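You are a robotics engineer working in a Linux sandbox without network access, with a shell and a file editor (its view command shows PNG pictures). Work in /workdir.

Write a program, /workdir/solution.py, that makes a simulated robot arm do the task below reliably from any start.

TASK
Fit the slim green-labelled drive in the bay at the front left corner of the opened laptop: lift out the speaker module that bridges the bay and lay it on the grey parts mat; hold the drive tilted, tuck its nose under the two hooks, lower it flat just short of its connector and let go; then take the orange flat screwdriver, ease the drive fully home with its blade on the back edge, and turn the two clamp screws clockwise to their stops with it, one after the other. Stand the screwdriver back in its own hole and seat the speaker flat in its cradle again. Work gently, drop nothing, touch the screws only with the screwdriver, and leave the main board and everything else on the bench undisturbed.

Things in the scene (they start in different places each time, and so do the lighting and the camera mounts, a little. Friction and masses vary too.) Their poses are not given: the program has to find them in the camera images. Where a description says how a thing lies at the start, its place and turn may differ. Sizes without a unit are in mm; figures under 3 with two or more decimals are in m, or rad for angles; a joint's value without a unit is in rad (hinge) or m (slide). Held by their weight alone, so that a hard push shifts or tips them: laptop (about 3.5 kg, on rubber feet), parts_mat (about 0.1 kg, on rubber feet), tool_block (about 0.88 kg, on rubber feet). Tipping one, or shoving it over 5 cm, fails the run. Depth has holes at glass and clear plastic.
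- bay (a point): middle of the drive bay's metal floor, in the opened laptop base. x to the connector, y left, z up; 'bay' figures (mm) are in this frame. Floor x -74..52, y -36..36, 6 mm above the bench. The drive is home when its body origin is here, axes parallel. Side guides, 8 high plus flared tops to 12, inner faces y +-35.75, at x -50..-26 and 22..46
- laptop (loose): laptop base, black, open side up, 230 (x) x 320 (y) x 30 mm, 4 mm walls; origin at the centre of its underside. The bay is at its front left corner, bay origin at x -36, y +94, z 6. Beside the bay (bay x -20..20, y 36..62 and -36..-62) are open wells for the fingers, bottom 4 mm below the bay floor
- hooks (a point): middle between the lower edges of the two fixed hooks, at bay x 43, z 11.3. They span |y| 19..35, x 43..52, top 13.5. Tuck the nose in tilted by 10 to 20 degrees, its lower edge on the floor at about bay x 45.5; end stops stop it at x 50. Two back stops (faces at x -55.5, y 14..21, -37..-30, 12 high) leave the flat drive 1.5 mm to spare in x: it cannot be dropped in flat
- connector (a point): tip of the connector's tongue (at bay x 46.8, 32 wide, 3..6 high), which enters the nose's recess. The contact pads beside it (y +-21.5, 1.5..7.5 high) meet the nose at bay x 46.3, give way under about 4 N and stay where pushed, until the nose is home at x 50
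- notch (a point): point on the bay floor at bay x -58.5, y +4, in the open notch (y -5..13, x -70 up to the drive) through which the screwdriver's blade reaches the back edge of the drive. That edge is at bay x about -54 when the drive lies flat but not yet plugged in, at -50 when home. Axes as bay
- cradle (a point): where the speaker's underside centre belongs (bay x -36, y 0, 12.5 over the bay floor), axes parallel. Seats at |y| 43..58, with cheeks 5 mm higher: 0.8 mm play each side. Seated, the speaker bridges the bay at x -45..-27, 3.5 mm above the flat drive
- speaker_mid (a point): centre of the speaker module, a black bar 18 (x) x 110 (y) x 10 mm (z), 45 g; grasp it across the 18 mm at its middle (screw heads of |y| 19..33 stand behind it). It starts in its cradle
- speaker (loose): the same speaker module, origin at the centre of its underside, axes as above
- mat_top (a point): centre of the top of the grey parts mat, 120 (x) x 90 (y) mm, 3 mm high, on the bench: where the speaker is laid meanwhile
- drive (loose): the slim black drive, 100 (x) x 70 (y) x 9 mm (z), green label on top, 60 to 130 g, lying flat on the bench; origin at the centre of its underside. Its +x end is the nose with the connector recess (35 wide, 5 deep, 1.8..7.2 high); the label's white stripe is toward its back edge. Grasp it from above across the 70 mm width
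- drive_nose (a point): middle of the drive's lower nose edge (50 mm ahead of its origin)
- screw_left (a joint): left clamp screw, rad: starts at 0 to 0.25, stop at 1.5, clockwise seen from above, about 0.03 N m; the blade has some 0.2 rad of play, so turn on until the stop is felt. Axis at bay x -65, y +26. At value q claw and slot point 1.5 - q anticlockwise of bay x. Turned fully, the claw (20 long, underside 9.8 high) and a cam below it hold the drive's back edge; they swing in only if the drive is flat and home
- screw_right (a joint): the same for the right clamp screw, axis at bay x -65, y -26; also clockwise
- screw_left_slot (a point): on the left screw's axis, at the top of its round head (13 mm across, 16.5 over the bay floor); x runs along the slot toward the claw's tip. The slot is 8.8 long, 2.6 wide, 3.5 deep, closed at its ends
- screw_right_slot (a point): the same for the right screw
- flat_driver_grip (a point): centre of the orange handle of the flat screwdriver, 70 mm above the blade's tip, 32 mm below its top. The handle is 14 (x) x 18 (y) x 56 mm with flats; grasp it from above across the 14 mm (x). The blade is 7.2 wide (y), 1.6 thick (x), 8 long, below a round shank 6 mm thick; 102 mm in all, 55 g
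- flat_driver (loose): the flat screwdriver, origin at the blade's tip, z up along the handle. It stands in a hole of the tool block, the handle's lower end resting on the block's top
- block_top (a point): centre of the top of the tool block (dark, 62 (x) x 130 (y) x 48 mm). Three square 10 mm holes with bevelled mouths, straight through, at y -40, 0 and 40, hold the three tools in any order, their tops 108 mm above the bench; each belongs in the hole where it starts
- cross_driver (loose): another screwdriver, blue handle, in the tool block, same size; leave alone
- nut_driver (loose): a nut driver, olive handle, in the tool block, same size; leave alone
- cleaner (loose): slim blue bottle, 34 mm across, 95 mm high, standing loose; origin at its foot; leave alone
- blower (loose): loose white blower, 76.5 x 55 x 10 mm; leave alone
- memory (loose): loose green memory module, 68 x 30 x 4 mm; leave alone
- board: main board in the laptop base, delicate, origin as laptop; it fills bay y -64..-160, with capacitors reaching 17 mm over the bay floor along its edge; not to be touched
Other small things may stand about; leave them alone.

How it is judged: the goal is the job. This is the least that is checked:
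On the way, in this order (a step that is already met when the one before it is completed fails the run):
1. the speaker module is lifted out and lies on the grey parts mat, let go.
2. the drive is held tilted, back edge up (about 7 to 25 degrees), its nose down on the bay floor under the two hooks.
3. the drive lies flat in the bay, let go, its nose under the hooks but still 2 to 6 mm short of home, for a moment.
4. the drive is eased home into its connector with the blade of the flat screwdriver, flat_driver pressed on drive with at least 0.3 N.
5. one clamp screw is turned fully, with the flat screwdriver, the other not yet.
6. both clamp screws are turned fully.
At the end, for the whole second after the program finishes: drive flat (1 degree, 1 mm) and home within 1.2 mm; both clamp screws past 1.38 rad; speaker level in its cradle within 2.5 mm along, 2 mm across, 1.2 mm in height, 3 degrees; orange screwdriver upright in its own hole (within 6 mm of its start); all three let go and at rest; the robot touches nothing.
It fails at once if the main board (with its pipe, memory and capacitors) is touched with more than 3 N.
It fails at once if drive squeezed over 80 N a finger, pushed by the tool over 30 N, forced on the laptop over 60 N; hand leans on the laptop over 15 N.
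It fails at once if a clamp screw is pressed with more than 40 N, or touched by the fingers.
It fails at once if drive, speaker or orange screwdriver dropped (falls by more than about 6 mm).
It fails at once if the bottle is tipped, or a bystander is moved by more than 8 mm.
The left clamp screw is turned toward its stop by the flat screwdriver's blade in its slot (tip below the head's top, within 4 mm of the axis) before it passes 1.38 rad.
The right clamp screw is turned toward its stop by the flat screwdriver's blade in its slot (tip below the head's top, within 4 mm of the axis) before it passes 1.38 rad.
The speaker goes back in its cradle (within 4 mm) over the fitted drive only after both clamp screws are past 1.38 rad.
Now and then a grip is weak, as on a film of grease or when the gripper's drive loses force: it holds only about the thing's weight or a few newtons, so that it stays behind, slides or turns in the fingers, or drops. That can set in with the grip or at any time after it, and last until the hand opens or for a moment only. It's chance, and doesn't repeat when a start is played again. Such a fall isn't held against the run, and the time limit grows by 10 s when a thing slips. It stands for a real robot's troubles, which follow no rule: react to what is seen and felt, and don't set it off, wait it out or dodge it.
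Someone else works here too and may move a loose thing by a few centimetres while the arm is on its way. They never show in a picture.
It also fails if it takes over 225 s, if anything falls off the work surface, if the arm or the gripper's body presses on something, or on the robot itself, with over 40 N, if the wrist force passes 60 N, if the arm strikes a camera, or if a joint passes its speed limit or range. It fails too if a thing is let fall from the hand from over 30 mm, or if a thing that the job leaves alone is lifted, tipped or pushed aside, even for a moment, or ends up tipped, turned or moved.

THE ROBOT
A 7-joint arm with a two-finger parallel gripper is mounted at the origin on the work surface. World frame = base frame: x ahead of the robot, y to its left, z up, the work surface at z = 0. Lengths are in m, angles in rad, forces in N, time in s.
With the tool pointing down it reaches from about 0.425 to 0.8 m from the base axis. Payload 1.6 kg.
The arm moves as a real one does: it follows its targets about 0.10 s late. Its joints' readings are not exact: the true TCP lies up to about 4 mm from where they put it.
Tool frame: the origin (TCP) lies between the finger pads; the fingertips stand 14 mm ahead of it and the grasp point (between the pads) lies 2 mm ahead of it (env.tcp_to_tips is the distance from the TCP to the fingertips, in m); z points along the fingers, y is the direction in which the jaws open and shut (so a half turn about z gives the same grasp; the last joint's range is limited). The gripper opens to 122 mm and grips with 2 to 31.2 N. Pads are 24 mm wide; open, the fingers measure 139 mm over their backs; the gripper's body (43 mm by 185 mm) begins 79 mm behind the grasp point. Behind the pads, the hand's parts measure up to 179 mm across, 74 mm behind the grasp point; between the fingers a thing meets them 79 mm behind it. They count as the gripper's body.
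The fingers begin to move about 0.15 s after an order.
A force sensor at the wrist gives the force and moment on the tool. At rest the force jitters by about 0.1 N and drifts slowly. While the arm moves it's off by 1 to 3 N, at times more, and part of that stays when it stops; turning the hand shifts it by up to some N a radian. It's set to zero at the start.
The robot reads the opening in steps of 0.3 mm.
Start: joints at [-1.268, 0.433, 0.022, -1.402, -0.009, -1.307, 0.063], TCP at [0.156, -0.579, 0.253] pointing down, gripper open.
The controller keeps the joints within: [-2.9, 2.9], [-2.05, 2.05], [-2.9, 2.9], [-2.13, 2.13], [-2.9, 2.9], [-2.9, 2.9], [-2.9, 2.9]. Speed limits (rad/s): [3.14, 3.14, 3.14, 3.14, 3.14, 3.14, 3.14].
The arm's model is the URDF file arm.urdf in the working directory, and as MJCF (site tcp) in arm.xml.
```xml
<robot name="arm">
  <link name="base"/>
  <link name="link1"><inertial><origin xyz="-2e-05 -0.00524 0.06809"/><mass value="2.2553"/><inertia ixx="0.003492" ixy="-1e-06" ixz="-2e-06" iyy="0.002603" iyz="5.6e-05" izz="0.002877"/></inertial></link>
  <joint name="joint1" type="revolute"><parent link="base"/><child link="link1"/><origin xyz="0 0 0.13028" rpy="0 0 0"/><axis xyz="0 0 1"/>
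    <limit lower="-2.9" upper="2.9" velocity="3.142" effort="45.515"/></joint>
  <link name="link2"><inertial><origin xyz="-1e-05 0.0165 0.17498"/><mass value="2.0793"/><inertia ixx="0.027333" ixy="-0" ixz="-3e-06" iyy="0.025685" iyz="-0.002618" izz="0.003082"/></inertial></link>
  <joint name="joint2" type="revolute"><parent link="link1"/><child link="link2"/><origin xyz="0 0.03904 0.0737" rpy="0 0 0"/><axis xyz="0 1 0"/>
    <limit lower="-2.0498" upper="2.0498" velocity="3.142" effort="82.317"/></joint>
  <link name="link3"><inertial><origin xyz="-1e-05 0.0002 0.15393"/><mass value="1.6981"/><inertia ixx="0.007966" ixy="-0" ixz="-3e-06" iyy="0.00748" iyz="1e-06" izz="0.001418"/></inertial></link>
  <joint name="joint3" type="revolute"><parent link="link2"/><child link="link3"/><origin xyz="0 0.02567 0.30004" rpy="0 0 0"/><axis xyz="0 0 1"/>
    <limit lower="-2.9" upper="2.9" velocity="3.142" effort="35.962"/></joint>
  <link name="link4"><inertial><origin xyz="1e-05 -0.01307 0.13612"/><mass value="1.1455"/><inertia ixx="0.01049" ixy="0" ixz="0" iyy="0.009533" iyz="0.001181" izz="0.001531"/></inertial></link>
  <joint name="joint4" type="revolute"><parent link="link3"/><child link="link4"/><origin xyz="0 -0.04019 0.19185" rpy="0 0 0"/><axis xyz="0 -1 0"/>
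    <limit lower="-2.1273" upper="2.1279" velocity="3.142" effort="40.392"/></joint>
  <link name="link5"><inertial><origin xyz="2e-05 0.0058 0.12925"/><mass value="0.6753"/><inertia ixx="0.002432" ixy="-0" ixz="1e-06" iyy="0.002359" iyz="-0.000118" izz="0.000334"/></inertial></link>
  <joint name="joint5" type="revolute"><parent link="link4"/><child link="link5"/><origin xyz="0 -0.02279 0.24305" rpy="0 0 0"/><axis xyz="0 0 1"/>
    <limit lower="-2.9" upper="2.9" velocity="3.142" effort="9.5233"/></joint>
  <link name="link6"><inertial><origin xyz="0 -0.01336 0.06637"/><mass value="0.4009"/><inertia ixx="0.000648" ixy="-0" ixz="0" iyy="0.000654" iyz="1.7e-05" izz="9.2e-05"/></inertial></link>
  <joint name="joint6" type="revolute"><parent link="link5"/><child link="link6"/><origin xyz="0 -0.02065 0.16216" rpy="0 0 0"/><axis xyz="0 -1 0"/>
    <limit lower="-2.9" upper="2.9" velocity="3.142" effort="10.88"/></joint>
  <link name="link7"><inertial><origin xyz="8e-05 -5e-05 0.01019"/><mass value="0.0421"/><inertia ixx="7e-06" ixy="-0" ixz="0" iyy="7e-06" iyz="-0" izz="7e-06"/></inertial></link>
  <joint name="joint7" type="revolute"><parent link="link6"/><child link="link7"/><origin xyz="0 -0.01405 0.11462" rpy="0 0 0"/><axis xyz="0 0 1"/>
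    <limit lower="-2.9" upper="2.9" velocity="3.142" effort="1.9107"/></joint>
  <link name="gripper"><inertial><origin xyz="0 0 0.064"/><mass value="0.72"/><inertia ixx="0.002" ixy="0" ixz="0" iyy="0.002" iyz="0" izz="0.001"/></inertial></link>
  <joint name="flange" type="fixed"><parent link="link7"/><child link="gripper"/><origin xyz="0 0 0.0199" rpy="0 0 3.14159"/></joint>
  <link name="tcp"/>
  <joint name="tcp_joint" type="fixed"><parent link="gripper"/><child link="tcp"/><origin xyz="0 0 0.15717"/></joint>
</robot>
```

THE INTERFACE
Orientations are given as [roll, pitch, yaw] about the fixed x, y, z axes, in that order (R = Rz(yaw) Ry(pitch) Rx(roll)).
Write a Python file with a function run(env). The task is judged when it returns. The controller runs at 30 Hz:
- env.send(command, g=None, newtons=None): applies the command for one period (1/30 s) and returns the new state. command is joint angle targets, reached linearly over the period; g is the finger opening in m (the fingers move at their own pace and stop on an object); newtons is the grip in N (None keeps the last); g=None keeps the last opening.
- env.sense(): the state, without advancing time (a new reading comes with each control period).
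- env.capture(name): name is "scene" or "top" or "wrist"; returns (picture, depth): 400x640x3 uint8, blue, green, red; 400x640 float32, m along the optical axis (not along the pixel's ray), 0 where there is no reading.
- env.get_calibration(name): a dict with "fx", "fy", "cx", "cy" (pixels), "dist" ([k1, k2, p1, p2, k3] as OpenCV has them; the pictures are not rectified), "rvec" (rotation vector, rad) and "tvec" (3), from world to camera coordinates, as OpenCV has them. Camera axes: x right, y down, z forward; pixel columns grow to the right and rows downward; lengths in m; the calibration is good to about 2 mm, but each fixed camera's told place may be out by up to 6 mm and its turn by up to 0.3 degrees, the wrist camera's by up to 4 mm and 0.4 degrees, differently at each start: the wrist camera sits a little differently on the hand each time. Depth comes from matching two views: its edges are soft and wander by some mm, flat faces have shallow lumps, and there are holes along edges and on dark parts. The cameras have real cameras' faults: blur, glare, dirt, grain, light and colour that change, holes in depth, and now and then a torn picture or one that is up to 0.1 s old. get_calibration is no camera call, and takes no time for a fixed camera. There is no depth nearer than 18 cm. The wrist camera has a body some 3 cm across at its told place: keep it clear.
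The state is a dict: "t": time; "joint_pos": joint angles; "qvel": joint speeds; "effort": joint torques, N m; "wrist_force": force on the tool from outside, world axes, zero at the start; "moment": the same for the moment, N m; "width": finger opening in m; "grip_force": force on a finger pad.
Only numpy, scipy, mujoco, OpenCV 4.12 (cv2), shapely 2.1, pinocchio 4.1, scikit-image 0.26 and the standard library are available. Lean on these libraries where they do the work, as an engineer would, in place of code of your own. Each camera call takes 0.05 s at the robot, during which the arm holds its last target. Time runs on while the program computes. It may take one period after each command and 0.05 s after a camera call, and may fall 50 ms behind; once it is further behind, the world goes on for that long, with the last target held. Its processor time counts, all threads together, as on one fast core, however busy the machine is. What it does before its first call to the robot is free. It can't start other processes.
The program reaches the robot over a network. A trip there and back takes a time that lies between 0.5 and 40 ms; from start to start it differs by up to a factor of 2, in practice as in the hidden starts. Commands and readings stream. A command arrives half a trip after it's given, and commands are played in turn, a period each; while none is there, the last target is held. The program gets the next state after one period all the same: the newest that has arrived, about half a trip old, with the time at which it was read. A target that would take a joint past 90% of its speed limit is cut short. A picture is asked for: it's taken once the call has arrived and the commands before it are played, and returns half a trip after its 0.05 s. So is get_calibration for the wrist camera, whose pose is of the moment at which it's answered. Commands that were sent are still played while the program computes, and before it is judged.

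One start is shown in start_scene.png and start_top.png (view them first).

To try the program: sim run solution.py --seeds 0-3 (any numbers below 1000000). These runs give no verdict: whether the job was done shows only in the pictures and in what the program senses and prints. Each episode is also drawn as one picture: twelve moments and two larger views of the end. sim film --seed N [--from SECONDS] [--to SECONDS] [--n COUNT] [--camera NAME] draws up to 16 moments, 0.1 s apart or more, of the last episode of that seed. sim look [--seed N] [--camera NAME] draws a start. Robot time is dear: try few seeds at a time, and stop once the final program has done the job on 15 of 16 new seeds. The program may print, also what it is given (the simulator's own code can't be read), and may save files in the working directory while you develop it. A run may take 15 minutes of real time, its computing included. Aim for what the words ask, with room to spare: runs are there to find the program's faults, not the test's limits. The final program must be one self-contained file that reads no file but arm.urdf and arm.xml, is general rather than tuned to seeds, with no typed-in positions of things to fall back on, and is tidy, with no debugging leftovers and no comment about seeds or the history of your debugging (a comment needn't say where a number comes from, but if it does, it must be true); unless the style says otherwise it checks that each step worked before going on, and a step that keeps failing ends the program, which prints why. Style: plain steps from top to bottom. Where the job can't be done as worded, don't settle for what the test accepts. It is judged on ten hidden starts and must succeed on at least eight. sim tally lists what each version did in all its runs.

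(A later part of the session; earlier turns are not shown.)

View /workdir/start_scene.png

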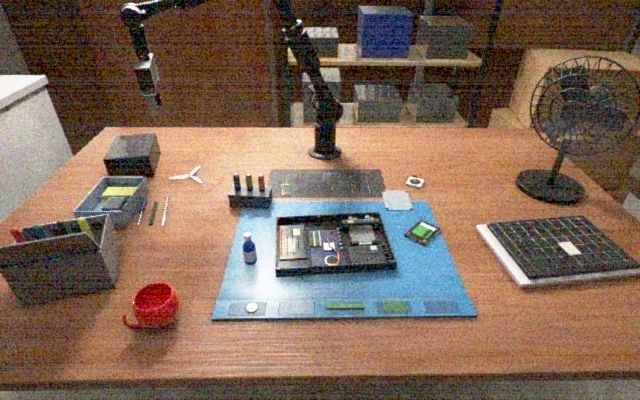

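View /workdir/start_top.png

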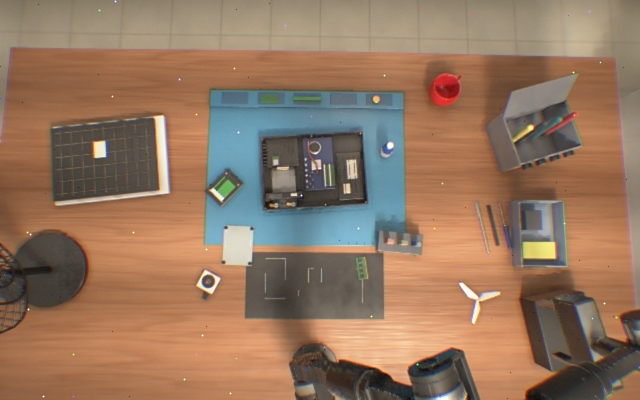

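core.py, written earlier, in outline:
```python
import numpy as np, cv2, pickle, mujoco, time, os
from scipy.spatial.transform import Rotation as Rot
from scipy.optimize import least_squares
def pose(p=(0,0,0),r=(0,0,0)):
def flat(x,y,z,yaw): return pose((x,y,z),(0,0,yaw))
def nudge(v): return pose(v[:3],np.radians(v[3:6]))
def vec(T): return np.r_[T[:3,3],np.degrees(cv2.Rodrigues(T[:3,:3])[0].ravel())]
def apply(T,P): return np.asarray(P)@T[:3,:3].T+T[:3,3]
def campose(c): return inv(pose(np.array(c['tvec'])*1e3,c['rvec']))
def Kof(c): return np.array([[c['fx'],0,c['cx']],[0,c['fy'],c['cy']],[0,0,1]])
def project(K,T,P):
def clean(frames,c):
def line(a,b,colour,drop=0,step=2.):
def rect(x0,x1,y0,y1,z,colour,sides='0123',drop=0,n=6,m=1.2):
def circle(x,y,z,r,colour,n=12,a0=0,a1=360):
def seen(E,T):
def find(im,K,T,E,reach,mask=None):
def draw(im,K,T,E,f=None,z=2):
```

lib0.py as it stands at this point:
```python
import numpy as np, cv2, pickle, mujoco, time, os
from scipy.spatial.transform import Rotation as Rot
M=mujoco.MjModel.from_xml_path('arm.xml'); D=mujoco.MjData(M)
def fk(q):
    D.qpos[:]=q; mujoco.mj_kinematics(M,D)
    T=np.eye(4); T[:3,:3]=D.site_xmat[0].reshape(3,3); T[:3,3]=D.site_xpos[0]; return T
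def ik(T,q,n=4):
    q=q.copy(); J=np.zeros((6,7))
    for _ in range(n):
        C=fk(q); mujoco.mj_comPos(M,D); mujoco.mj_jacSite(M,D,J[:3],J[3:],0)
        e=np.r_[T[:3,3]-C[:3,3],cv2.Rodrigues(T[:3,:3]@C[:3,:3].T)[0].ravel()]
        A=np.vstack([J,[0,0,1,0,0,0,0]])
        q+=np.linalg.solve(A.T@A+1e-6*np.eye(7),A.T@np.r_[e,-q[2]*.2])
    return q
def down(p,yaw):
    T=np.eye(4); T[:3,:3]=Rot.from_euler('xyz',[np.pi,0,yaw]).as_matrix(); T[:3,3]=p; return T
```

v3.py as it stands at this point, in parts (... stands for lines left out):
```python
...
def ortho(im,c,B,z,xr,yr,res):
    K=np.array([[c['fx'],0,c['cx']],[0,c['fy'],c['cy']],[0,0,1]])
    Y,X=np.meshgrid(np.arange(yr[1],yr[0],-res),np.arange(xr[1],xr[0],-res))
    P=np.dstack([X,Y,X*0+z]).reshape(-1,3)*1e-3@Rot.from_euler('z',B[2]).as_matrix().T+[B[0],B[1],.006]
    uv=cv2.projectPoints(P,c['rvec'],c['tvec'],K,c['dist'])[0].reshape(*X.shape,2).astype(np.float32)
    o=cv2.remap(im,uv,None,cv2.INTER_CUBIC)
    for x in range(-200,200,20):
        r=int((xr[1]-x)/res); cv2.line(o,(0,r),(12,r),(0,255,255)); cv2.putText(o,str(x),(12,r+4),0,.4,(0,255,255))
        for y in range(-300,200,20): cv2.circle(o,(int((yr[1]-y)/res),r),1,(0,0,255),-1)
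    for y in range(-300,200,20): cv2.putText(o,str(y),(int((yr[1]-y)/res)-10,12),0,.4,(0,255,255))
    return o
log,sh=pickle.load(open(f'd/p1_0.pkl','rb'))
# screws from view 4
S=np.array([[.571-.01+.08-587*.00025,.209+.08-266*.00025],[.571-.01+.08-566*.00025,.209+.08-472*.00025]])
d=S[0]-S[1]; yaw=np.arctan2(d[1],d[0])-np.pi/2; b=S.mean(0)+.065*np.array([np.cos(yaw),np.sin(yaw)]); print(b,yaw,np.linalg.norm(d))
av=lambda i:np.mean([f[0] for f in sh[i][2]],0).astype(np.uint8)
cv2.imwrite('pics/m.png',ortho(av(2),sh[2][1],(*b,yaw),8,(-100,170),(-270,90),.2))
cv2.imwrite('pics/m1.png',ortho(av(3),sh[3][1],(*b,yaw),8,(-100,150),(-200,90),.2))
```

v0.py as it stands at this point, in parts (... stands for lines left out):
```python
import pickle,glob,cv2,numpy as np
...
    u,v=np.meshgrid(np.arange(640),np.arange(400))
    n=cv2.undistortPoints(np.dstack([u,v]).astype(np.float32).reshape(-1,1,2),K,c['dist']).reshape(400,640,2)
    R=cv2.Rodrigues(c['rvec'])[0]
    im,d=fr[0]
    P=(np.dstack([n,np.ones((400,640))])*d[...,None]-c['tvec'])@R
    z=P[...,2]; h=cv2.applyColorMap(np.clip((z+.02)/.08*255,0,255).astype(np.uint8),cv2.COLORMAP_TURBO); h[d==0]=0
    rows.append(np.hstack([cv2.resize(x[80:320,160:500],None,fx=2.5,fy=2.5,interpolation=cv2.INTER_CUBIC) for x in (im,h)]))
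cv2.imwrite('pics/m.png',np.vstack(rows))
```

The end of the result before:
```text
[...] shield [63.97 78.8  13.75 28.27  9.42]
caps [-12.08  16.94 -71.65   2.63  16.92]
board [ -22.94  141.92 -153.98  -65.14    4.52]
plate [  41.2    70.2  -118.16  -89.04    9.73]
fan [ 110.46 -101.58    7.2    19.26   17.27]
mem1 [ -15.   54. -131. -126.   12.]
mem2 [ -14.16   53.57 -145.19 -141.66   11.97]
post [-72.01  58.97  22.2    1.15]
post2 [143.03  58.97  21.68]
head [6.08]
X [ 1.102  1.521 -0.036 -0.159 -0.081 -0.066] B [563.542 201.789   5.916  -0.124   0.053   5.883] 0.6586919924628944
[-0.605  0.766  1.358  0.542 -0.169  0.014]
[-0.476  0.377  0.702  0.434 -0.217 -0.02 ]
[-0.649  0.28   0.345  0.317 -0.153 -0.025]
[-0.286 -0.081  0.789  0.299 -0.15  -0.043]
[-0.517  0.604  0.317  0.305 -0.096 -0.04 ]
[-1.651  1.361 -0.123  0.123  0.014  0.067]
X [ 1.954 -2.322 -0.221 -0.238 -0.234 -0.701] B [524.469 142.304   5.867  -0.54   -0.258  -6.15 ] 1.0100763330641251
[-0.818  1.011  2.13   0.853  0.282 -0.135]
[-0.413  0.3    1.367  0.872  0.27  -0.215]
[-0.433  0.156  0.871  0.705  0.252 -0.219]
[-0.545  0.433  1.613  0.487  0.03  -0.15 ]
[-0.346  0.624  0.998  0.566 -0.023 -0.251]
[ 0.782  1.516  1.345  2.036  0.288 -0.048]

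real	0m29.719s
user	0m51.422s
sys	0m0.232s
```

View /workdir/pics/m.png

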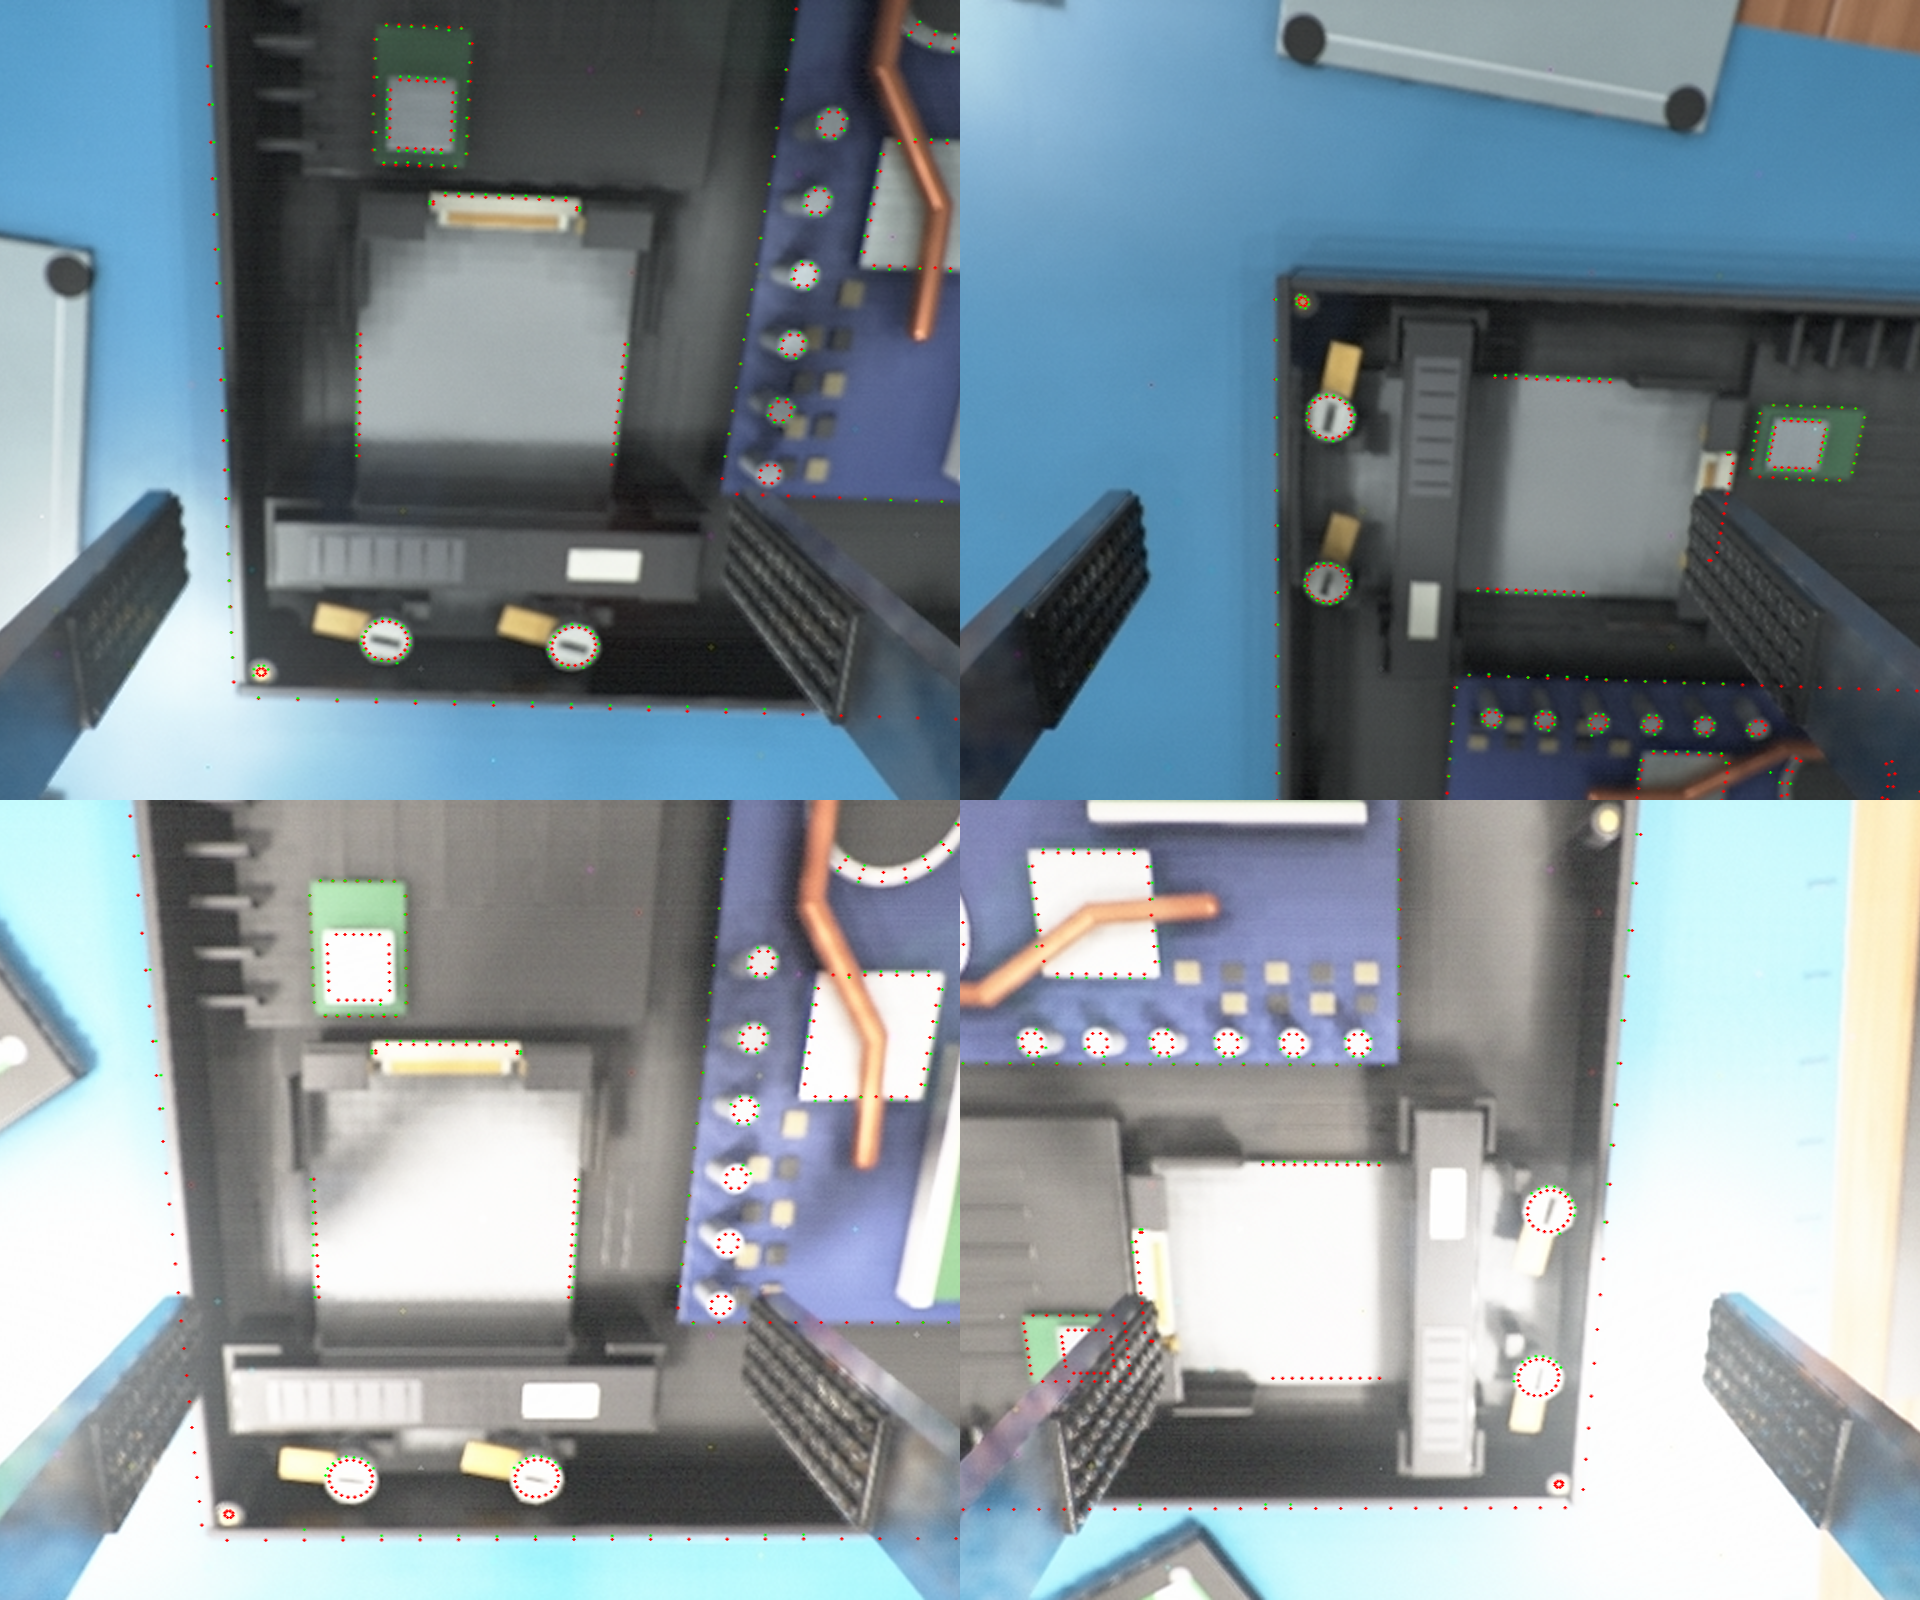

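```bash
cd /workdir; cat >> core.py <<'E'

def measure(im,K,T,E,reach,mask):
    """-> centre3d, uv, sqrt info, bias"""
    P=E[:,:3]; uv=project(K,T,P); t=project(K,T,P+.1*E[:,3:6])-uv; t/=np.linalg.norm(t,axis=1)[:,None]
    n=np.c_[t[:,1],-t[:,0]]; n*=np.sign(((project(K,T,P+.1*E[:,6:9])-uv)*n).sum(1))[:,None]
    vis=(uv>8).all(1)&(uv<[632,392]).all(1); k=np.where(vis)[0]; vis[k]=mask[uv[k,1].astype(int),uv[k,0].astype(int)]==0
    if vis.mean()<.7: return None
    uv,n,t=uv[vis],n[vis],t[vis]; col=E[0,9:12].astype(np.float32); A=np.c_[n,np.ones(len(n))]
    samp=lambda p: cv2.remap(im,p.astype(np.float32),None,cv2.INTER_LINEAR)
    a=np.arange(-reach,reach+.1,1.); G=np.array(np.meshgrid(a,a,[0,1.],indexing='ij')).reshape(3,-1).T
    p=uv+G[:,None,:2]+G[:,None,2:]*n; g=(samp(p-1.2*n)-samp(p+1.2*n))@col
    x=G[np.argmax(np.sqrt(np.clip(g,0,None)).sum(1)-np.sqrt(np.clip(-g,0,None)).sum(1))]
    s=np.arange(-3.5,3.6,.5)
    for _ in range(2):
        base=uv+x[:2]+x[2]*n
        prof=sum(samp(base[:,None]+s[:,None]*n[:,None]+w*t[:,None]) for w in (-.8,0,.8))/3
        st=(prof[:,:5].mean(1)-prof[:,-5:].mean(1))@col
        lin=(np.clip(prof,0,None)/255)**GAM@col; g=np.clip(lin[:,:-2]-lin[:,2:],0,None); g=np.clip(g-.3*g.max(1)[:,None],0,None)+1e-12
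        off=g@s[1:-1]/g.sum(1); w0=np.clip((st-2)/12,0,1); w=w0
        for _ in range(5):
            H=A.T@(A*w[:,None])+np.diag([.01,.01,.3]); d=np.linalg.solve(H,A.T@(w*off)-[0,0,.3*x[2]]); w=w0/(1+((off-A@d)/.35)**2)
        x=x+d
    if w.sum()<.3*len(w): return None
    H=H[:2,:2]-np.outer(H[:2,2],H[2,:2])/H[2,2]; c=P.mean(0)
    return c,project(K,T,c)+x[:2],np.linalg.cholesky(H/(4+.25*len(w))).T,x[2]
GAM=2.2
E
cat > ba2.py <<'E'
from core import *
import core,sys
core.GAM=float(sys.argv[1])
v,views=pickle.load(open('d/ba.pkl','rb'))
def box(x,y,z,a,b,c,**k): return rect(x-a/2,x+a/2,y-b/2,y+b/2,z,c,**k)
S={'sl':circle(-65,26,16.5,6.5,LIGHT,24),'sr':circle(-65,-26,16.5,6.5,LIGHT,24),'floor':box(8,0,0,26,72,LIGHT,sides='02',n=10),'conn':box(52,0,9.5,4.5,36,LIGHT,sides='02',n=3),
'card':box(75.5,21,7.5,30,22,GREEN),'shield':box(71.4,21,9.4,16,16,LIGHT),'plate':box(55.7,-103.6,9.7,30,30,LIGHT),'fan':circle(110.5,-101.5,7.2,17,DARK,24),
'mem':box(19.7,-143.4,12,68,5,LIGHT,n=5),'post':circle(-72,59,22,2,LIGHT,12),'post2':circle(143,59,22,2,LIGHT,12),'post3':circle(-72,-124,22,2,LIGHT,12),'post4':circle(143,-94,22,2,LIGHT,12)}
for k in range(6): S['cap%d'%k]=circle(-12+17*k,-71.6,17,3.3,LIGHT,12)
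for k in range(3): S['chip%d'%k]=box(-14+24*k,-89,6,6,5,BRASS,n=3,m=.8)
names=list(S); C0=np.array([S[k][:,:3].mean(0) for k in names]); C=C0.copy()
sig=np.ones_like(C)*1.5; sig[:2]=.01; sig[2]=.01; sig[3,:2]=.01
for i,k in enumerate(names):
    if k[:3]=='cap': sig[i,2]=.2
for it,reach in enumerate((4,3,2)):
    obs=[]
    for j,w in enumerate(views):
        for i,k in enumerate(names):
            E=S[k].copy(); E[:,:3]+=C[i]-C0[i]; m=measure(w['im'],w['K'],w['T'],E,reach,w['mask'])
            if m: obs.append((j,i,m[1],m[2],m[3]))
    J,I,U,W,Bi=[np.array(x) for x in zip(*obs)]; nc=C.size
    def res(x,raw=False):
        c=C+x[:nc].reshape(-1,3); e=np.zeros_like(U)
        for k in (0,1):
            y=x[nc+12*k:]; V=[j for j,w in enumerate(views) if w['k']==k]; w0=views[V[2]]
            for j in V:
                w=views[j]; dj=x[nc+28+6*j:][:6]; K=w['K'].copy(); f=x[nc+24:]; K[0,0]+=f[0]; K[1,1]+=f[0]+f[1]; K[:2,2]+=f[2:4]
                w['Tn']=inv(w['H']@nudge(dj)@nudge(y[:6])@inv(w0['H'])@w0['C'])@B0[k]@nudge(y[6:12])
                e[J==j]=project(K,w['Tn'],c[I[J==j]])-U[J==j]
        e=np.einsum('nij,nj->ni',W,e)
        if raw: return e
        return np.r_[e.ravel(),((c-C0)/sig).ravel()*.15,x[nc:nc+24]*.02,x[nc+24:nc+28]*FP,(x[nc+28:].reshape(-1,6)/[.3,.3,.3,.05,.05,.05]).ravel()*.15]
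    FP=float(sys.argv[2])
    if it==0: B0=[views[2]['C']@views[2]['T'],views[8]['C']@views[8]['T']]
    r=least_squares(res,np.zeros(nc+28+6*len(views)),loss='soft_l1',f_scale=.3); x=r.x; e=res(x,True); C=C+x[:nc].reshape(-1,3)
    for w in views: w['T']=w['Tn']
print('rms',np.sqrt((e**2).mean()),np.median(abs(e)),'K',x[nc+24:nc+28])
for k in (0,1): print('X',x[nc+12*k:][:6],'B',vec(B0[k]@nudge(x[nc+12*k+6:])))
print(x[nc+28:].reshape(-1,6))
for i,k in enumerate(names): print(k,C[i].round(2),(I==i).sum(),np.sqrt((e[I==i]**2).mean()).round(2),Bi[I==i].mean().round(2))
E
export OMP_NUM_THREADS=1; python3 ba2.py 2.2 10;  python3 ba2.py 2.2 .02 | head -3; python3 ba2.py 1 10 | head -3
```

```text
rms 0.10787586065630915 0.055540454277264575 K [-0.     0.003  0.001  0.001]
X [ 1.544  1.51  -0.083 -0.126  0.129 -0.434] B [563.259 202.387   5.822   0.44   -0.147   6.218]
X [ 2.135 -2.363 -0.043 -0.255  0.056 -0.584] B [524.21  142.834   6.368   0.481  -0.222  -6.483]
[[-0.18   0.146  0.063 -0.014 -0.015  0.065]
 [ 0.044 -0.269 -0.059 -0.005 -0.006 -0.   ]
 [ 0.108 -0.175  0.039  0.009 -0.008 -0.021]
 [ 0.048 -0.054  0.115  0.013  0.025 -0.036]
 [-0.084 -0.07   0.137  0.041  0.007  0.004]
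 [ 0.061  0.527 -0.33  -0.044 -0.003 -0.004]
 [-0.045  0.466  0.041 -0.027 -0.009  0.071]
 [ 0.002 -0.146 -0.084  0.008  0.005  0.026]
 [ 0.041 -0.249 -0.002  0.017  0.022 -0.025]
 [ 0.034  0.019  0.026  0.012 -0.019 -0.045]
 [ 0.024 -0.031  0.027 -0.01   0.002 -0.021]
 [-0.053  0.011 -0.009 -0.001 -0.002  0.003]]
sl [-65.   26.   16.5] 11 0.08 0.49
sr [-65.  -26.   16.5] 11 0.09 0.51
floor [ 8. -0.  0.] 10 0.17 0.39
conn [52.    0.    9.87] 7 0.14 -0.01
card [75.86 21.11  6.97] 9 0.12 0.02
shield [71.81 21.07  9.14] 10 0.14 0.13
plate [  56.07 -104.01   10.05] 8 0.08 0.49
fan [ 111.23 -102.04    7.94] 5 0.11 -0.52
mem [  19.97 -144.02   12.35] 5 0.16 0.57
post [-72.28  59.01  21.6 ] 10 0.15 0.48
post2 [143.9   59.25  21.28] 3 0.04 -0.3
post3 [ -72. -124.   22.] 0 nan nan
post4 [144.11 -94.19  21.97] 2 0.04 -0.45
cap0 [-12.06 -71.94  16.81] 8 0.07 0.03
cap1 [  4.94 -71.97  16.87] 10 0.06 0.29
cap2 [ 21.92 -71.95  16.92] 10 0.1 0.26
cap3 [ 38.94 -71.93  16.87] 10 0.1 0.09
cap4 [ 55.97 -71.91  16.95] 10 0.08 0.1
cap5 [ 72.99 -71.94  17.07] 8 0.08 0.1
chip0 [-13.97 -90.25   6.56] 7 0.1 -0.05
chip1 [ 10.06 -90.22   6.6 ] 9 0.13 -0.1
chip2 [ 34.04 -90.03   6.6 ] 10 0.08 0.31
rms 0.10422369253101227 0.054066629968717216 K [0.52  0.181 0.706 0.923]
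X [ 1.186  1.897 -0.285 -0.142  0.036 -0.471] B [563.292 202.456   5.634   0.467  -0.211   6.24 ]
X [ 1.804 -1.967 -0.217 -0.277 -0.06  -0.555] B [524.256 142.851   6.159   0.498  -0.27   -6.532]
rms 0.11486344287532414 0.05563538836696774 K [-0.     0.004  0.001  0.001]
X [ 1.493  1.561 -0.1   -0.104  0.167 -0.422] B [563.23  202.346   5.783   0.379  -0.055   6.224]
X [ 2.092 -2.346 -0.079 -0.239  0.106 -0.603] B [524.183 142.797   6.32    0.42   -0.132  -6.444]
/workdir/ba2.py:40: RuntimeWarning: Mean of empty slice.
  for i,k in enumerate(names): print(k,C[i].round(2),(I==i).sum(),np.sqrt((e[I==i]**2).mean()).round(2),Bi[I==i].mean().round(2))
numpy/_core/_methods.py:144: RuntimeWarning: invalid value encountered in scalar divide
  ret = ret.dtype.type(ret / rcount)
/workdir/ba2.py:40: RuntimeWarning: Mean of empty slice.
  for i,k in enumerate(names): print(k,C[i].round(2),(I==i).sum(),np.sqrt((e[I==i]**2).mean()).round(2),Bi[I==i].mean().round(2))
numpy/_core/_methods.py:144: RuntimeWarning: invalid value encountered in scalar divide
  ret = ret.dtype.type(ret / rcount)
/workdir/ba2.py:40: RuntimeWarning: Mean of empty slice.
  for i,k in enumerate(names): print(k,C[i].round(2),(I==i).sum(),np.sqrt((e[I==i]**2).mean()).round(2),Bi[I==i].mean().round(2))
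numpy/_core/_methods.py:144: RuntimeWarning: invalid value encountered in scalar divide
  ret = ret.dtype.type(ret / rcount)
```

```bash
cd /workdir; cat > plot.py <<'E'
import numpy as np, cv2
def plot(t,panels,fn,W=1800,H=260):
    out=[]
    for name,Y in panels:
        Y=np.array(Y,float).reshape(len(t),-1); im=np.full((H,W,3),255,np.uint8); lo,hi=Y.min(),Y.max()+1e-6
        X=((np.array(t)-t[0])/(t[-1]-t[0])*(W-70)+60)
        for v in np.linspace(lo,hi,6):
            y=int(H-15-(v-lo)/(hi-lo)*(H-30)); cv2.line(im,(60,y),(W,y),(225,)*3); cv2.putText(im,'%.2f'%v,(0,y+4),0,.42,(0,0,0))
        st=max(1,int((t[-1]-t[0])/25))
        for s in range(int(t[0])+1,int(t[-1])+1,st):
            x=int(np.interp(s,t,X)); cv2.line(im,(x,0),(x,H),(235,)*3); cv2.putText(im,str(s),(x,H-2),0,.4,(0,0,0))
        for k in range(Y.shape[1]):
            cv2.polylines(im,[np.c_[X,H-15-(Y[:,k]-lo)/(hi-lo)*(H-30)].astype(np.int32)],False,[(0,0,220),(0,160,0),(220,0,0),(0,0,0),(200,0,200),(0,180,200),(200,200,0)][k],1,cv2.LINE_AA)
        cv2.putText(im,name,(70,14),0,.5,(0,0,0)); out.append(im)
    cv2.imwrite(fn,np.vstack(out))
E
python3 -c "
from plot import *; import pickle
from lib0 import fk
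log,sh=pickle.load(open('d/p1_0.pkl','rb'))
t=[s['t'] for q,s in log]
plot(t,[('F',[s['wrist_force'] for q,s in log]),('M',[s['moment'] for q,s in log]),('qv',[s['qvel'] for q,s in log]),('err',[(fk(s['joint_pos'])-fk(log[max(0,i-3)][0]))[:3,3]*1e3 for i,(q,s) in enumerate(log)])],'pics/m.png')"
for s in 4 5 6 7 8 9 10 11 12; do sim look --seed $s --camera top; done; python3 -c "
import cv2,numpy as np,glob
f=sorted(glob.glob('pics/look_*'),key=lambda s:int(s[10:-4]))[-9:]
im=[cv2.imread(x) for x in f]
cv2.imwrite('pics/m1.png',np.vstack([np.hstack(im[i:i+3]) for i in (0,3,6)]))"
```

View /workdir/pics/m.png

View /workdir/pics/m1.png

```text
picture: /workdir/pics/look_5.png
picture: /workdir/pics/look_6.png
picture: /workdir/pics/look_7.png
picture: /workdir/pics/look_8.png
picture: /workdir/pics/look_9.png
picture: /workdir/pics/look_10.png
picture: /workdir/pics/look_11.png
picture: /workdir/pics/look_12.png
picture: /workdir/pics/look_13.png
```

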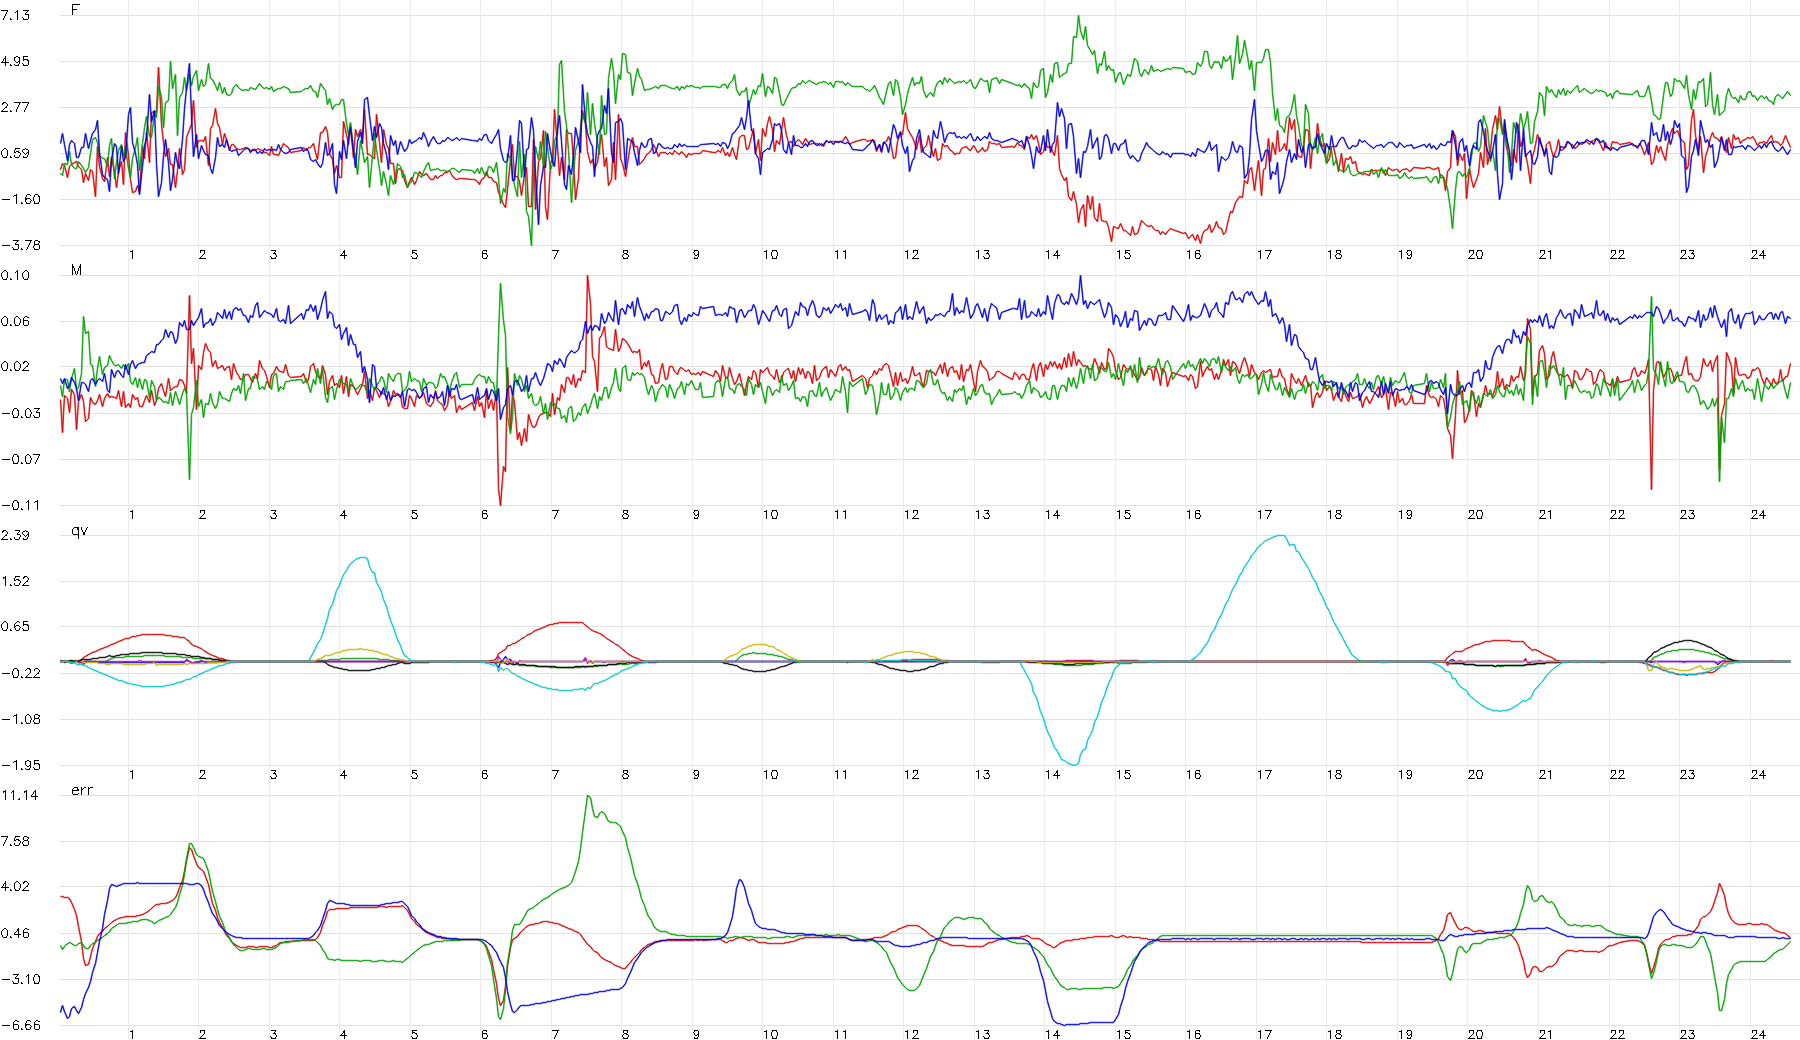

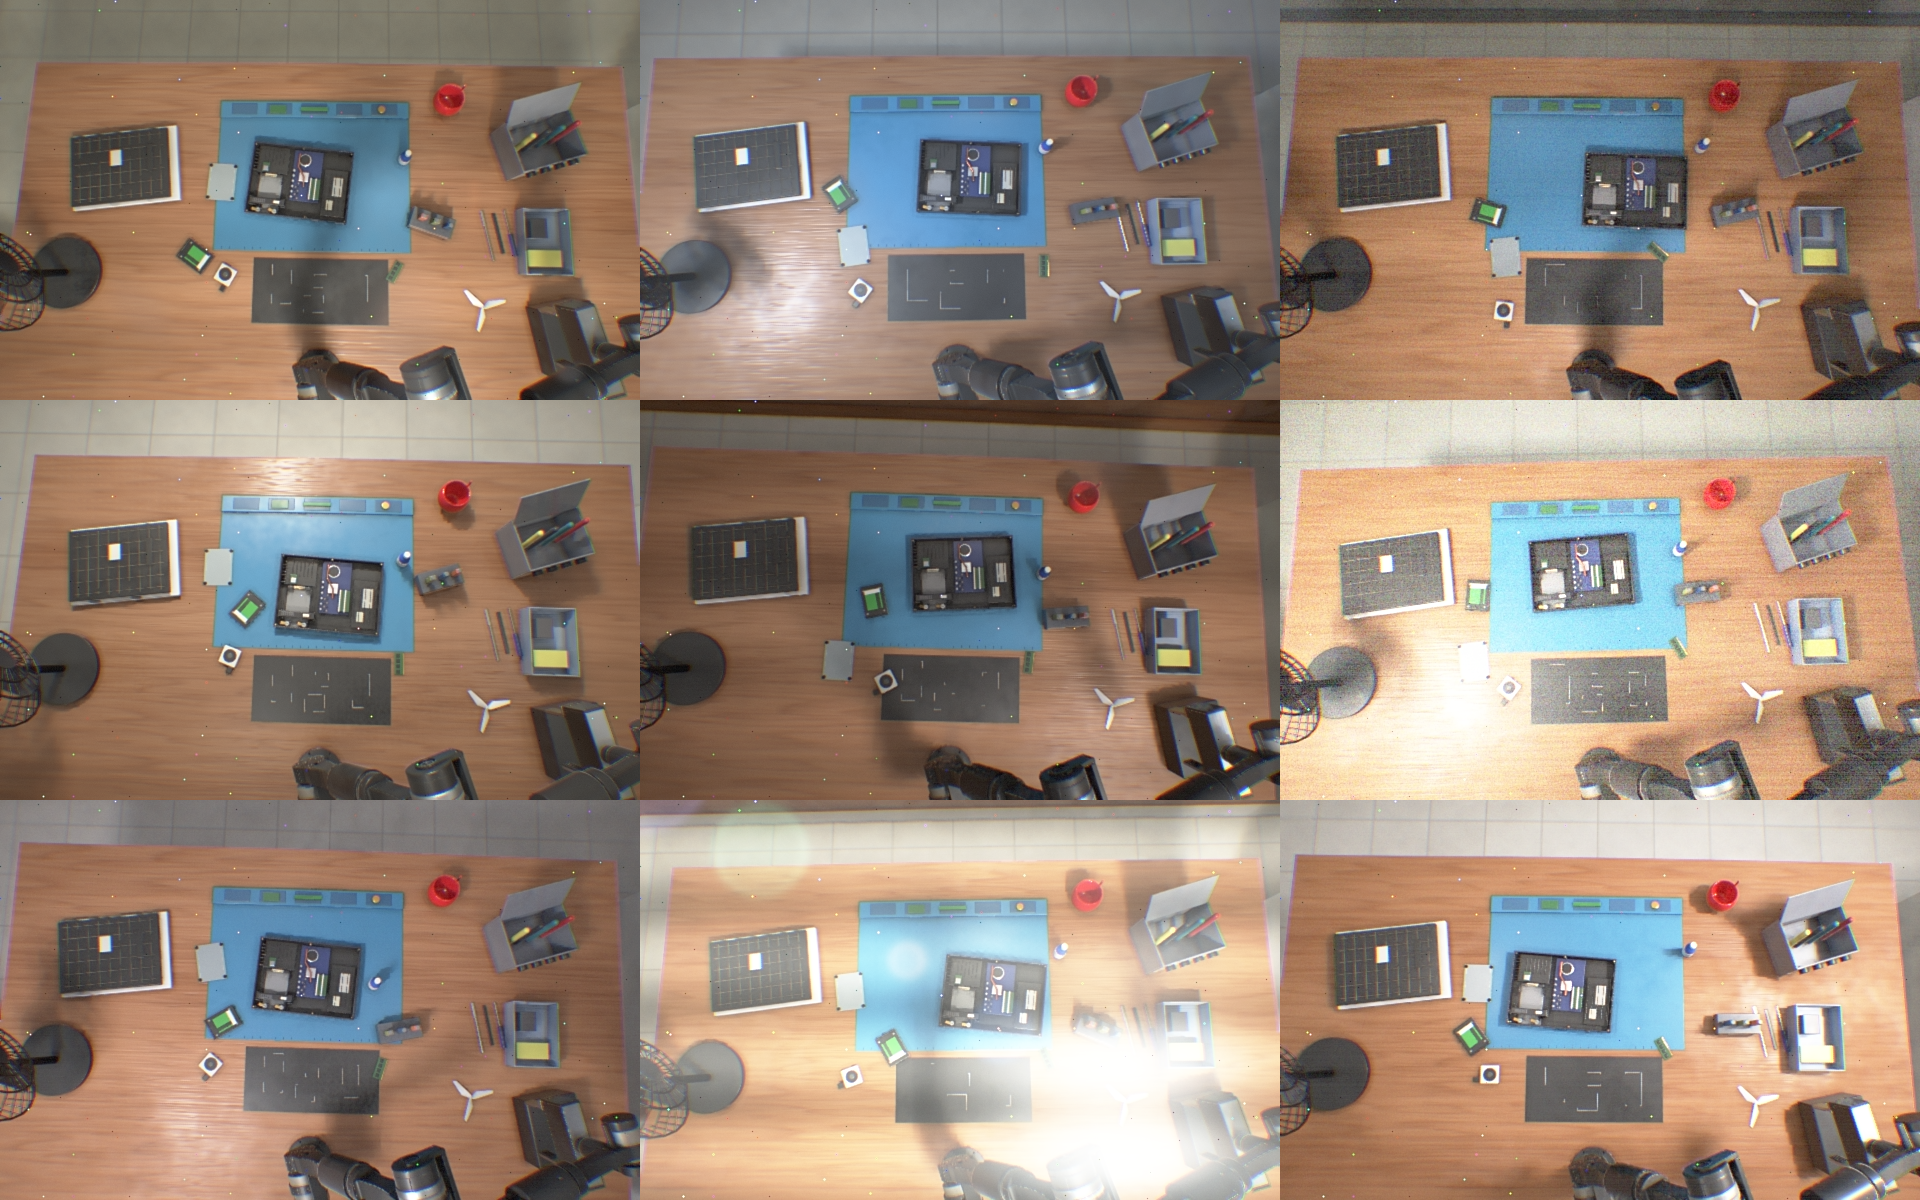

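```bash
cd /workdir; cat > probe2.py <<'E'
exec(open('lib0.py').read())
def run(env):
    s=env.sense(); q=np.array([-1.268, 0.433, 0.022, -1.402, -0.009, -1.307, 0.063]); log=[]; shots=[]
    def send(q1):
        s=env.send(q1,0.,10); log.append((q1.copy(),s)); return s
    def hold(t):
        for i in range(int(t*30)): send(q)
    def go(T,dur):
        nonlocal q
        q1=q.copy(); q1[0]=np.arctan2(T[1,3],T[0,3]); q1[6]=(q1[0]-np.arctan2(T[1,0],T[0,0])+np.pi)%(2*np.pi)-np.pi
        q1=ik(T,q1,30); n=int(dur*30)
        for i in range(1,n+1):
            a=i/n; send(q+(q1-q)*(10*a**3-15*a**4+6*a**5))
        q=q1; hold(.8)
    def lin(d,v,stop=None,shot=False):
        nonlocal q
        T=fk(q); p=T[:3,3].copy(); d=np.array(d)*1e-3; n=max(1,int(np.linalg.norm(d)/v*1e3*30)); f0=env.sense()['wrist_force']
        for i in range(1,n+1):
            T[:3,3]=p+d*i/n; q=ik(T,q,2); s=send(q)
            if stop and s['wrist_force'][2]-f0[2]>stop: break
        hold(1.2 if stop else .8)
        if shot: shots.append((env.sense(),env.get_calibration('wrist'),[env.capture('wrist') for _ in range(2)]))
    go(down([.56,.2,.1],.1),3)
    for d in ([0,0,-15],[0,0,15],[15,0,0],[-15,0,0],[0,15,0],[0,-15,0]): lin(d,12,shot=True)
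    for d in ([0,.5,0],[0,.5,0],[0,.5,0],[0,-.5,0],[0,-.5,0],[.5,0,0],[.5,0,0],[-.5,0,0]): lin(d,5,shot=True)
    lin([0,-20,0],30); lin([-150,0,0],100); lin([0,0,-70],60); lin([0,0,-25],6,3); lin([0,0,-.5],3); lin([0,0,-.5],3); lin([0,0,1],3);lin([0,0,6],6)
    pickle.dump((log,shots),open('d/p2.pkl','wb'))
E
sim run probe2.py --seeds 1; python3 -c "
from plot import *; import pickle
from lib0 import fk
log,sh=pickle.load(open('d/p2.pkl','rb')); log=log[100:]
t=[s['t'] for q,s in log]
plot(t,[('F',[s['wrist_force'] for q,s in log]),('cmd',[np.clip(fk(q)[:3,3]*1e3-[560,200,100],-20,20) for q,s in log]),('err',[(fk(s['joint_pos'])-fk(log[max(0,i-3)][0]))[:3,3]*1e3 for i,(q,s) in enumerate(log)]),('qerr',[(s['joint_pos']-log[max(0,i-3)][0])*1e3 for i,(q,s) in enumerate(log)]),('z',[np.clip([fk(s['joint_pos'])[2,3]*1e3,fk(q)[2,3]*1e3],0,25) for q,s in log])],'pics/m.png')"
```

View /workdir/pics/m.png

```text
seed 1: ran (40.93 s, 0.07 s of it while the program computed)
  peaks (forces smoothed over 0.04 s; joint_speed as a share of its limit): {'wrist_N': 11.56, 'joint_speed': 0.33}
seed 1 drawn, picture: /workdir/pics/film_5_1.png
1 run
```

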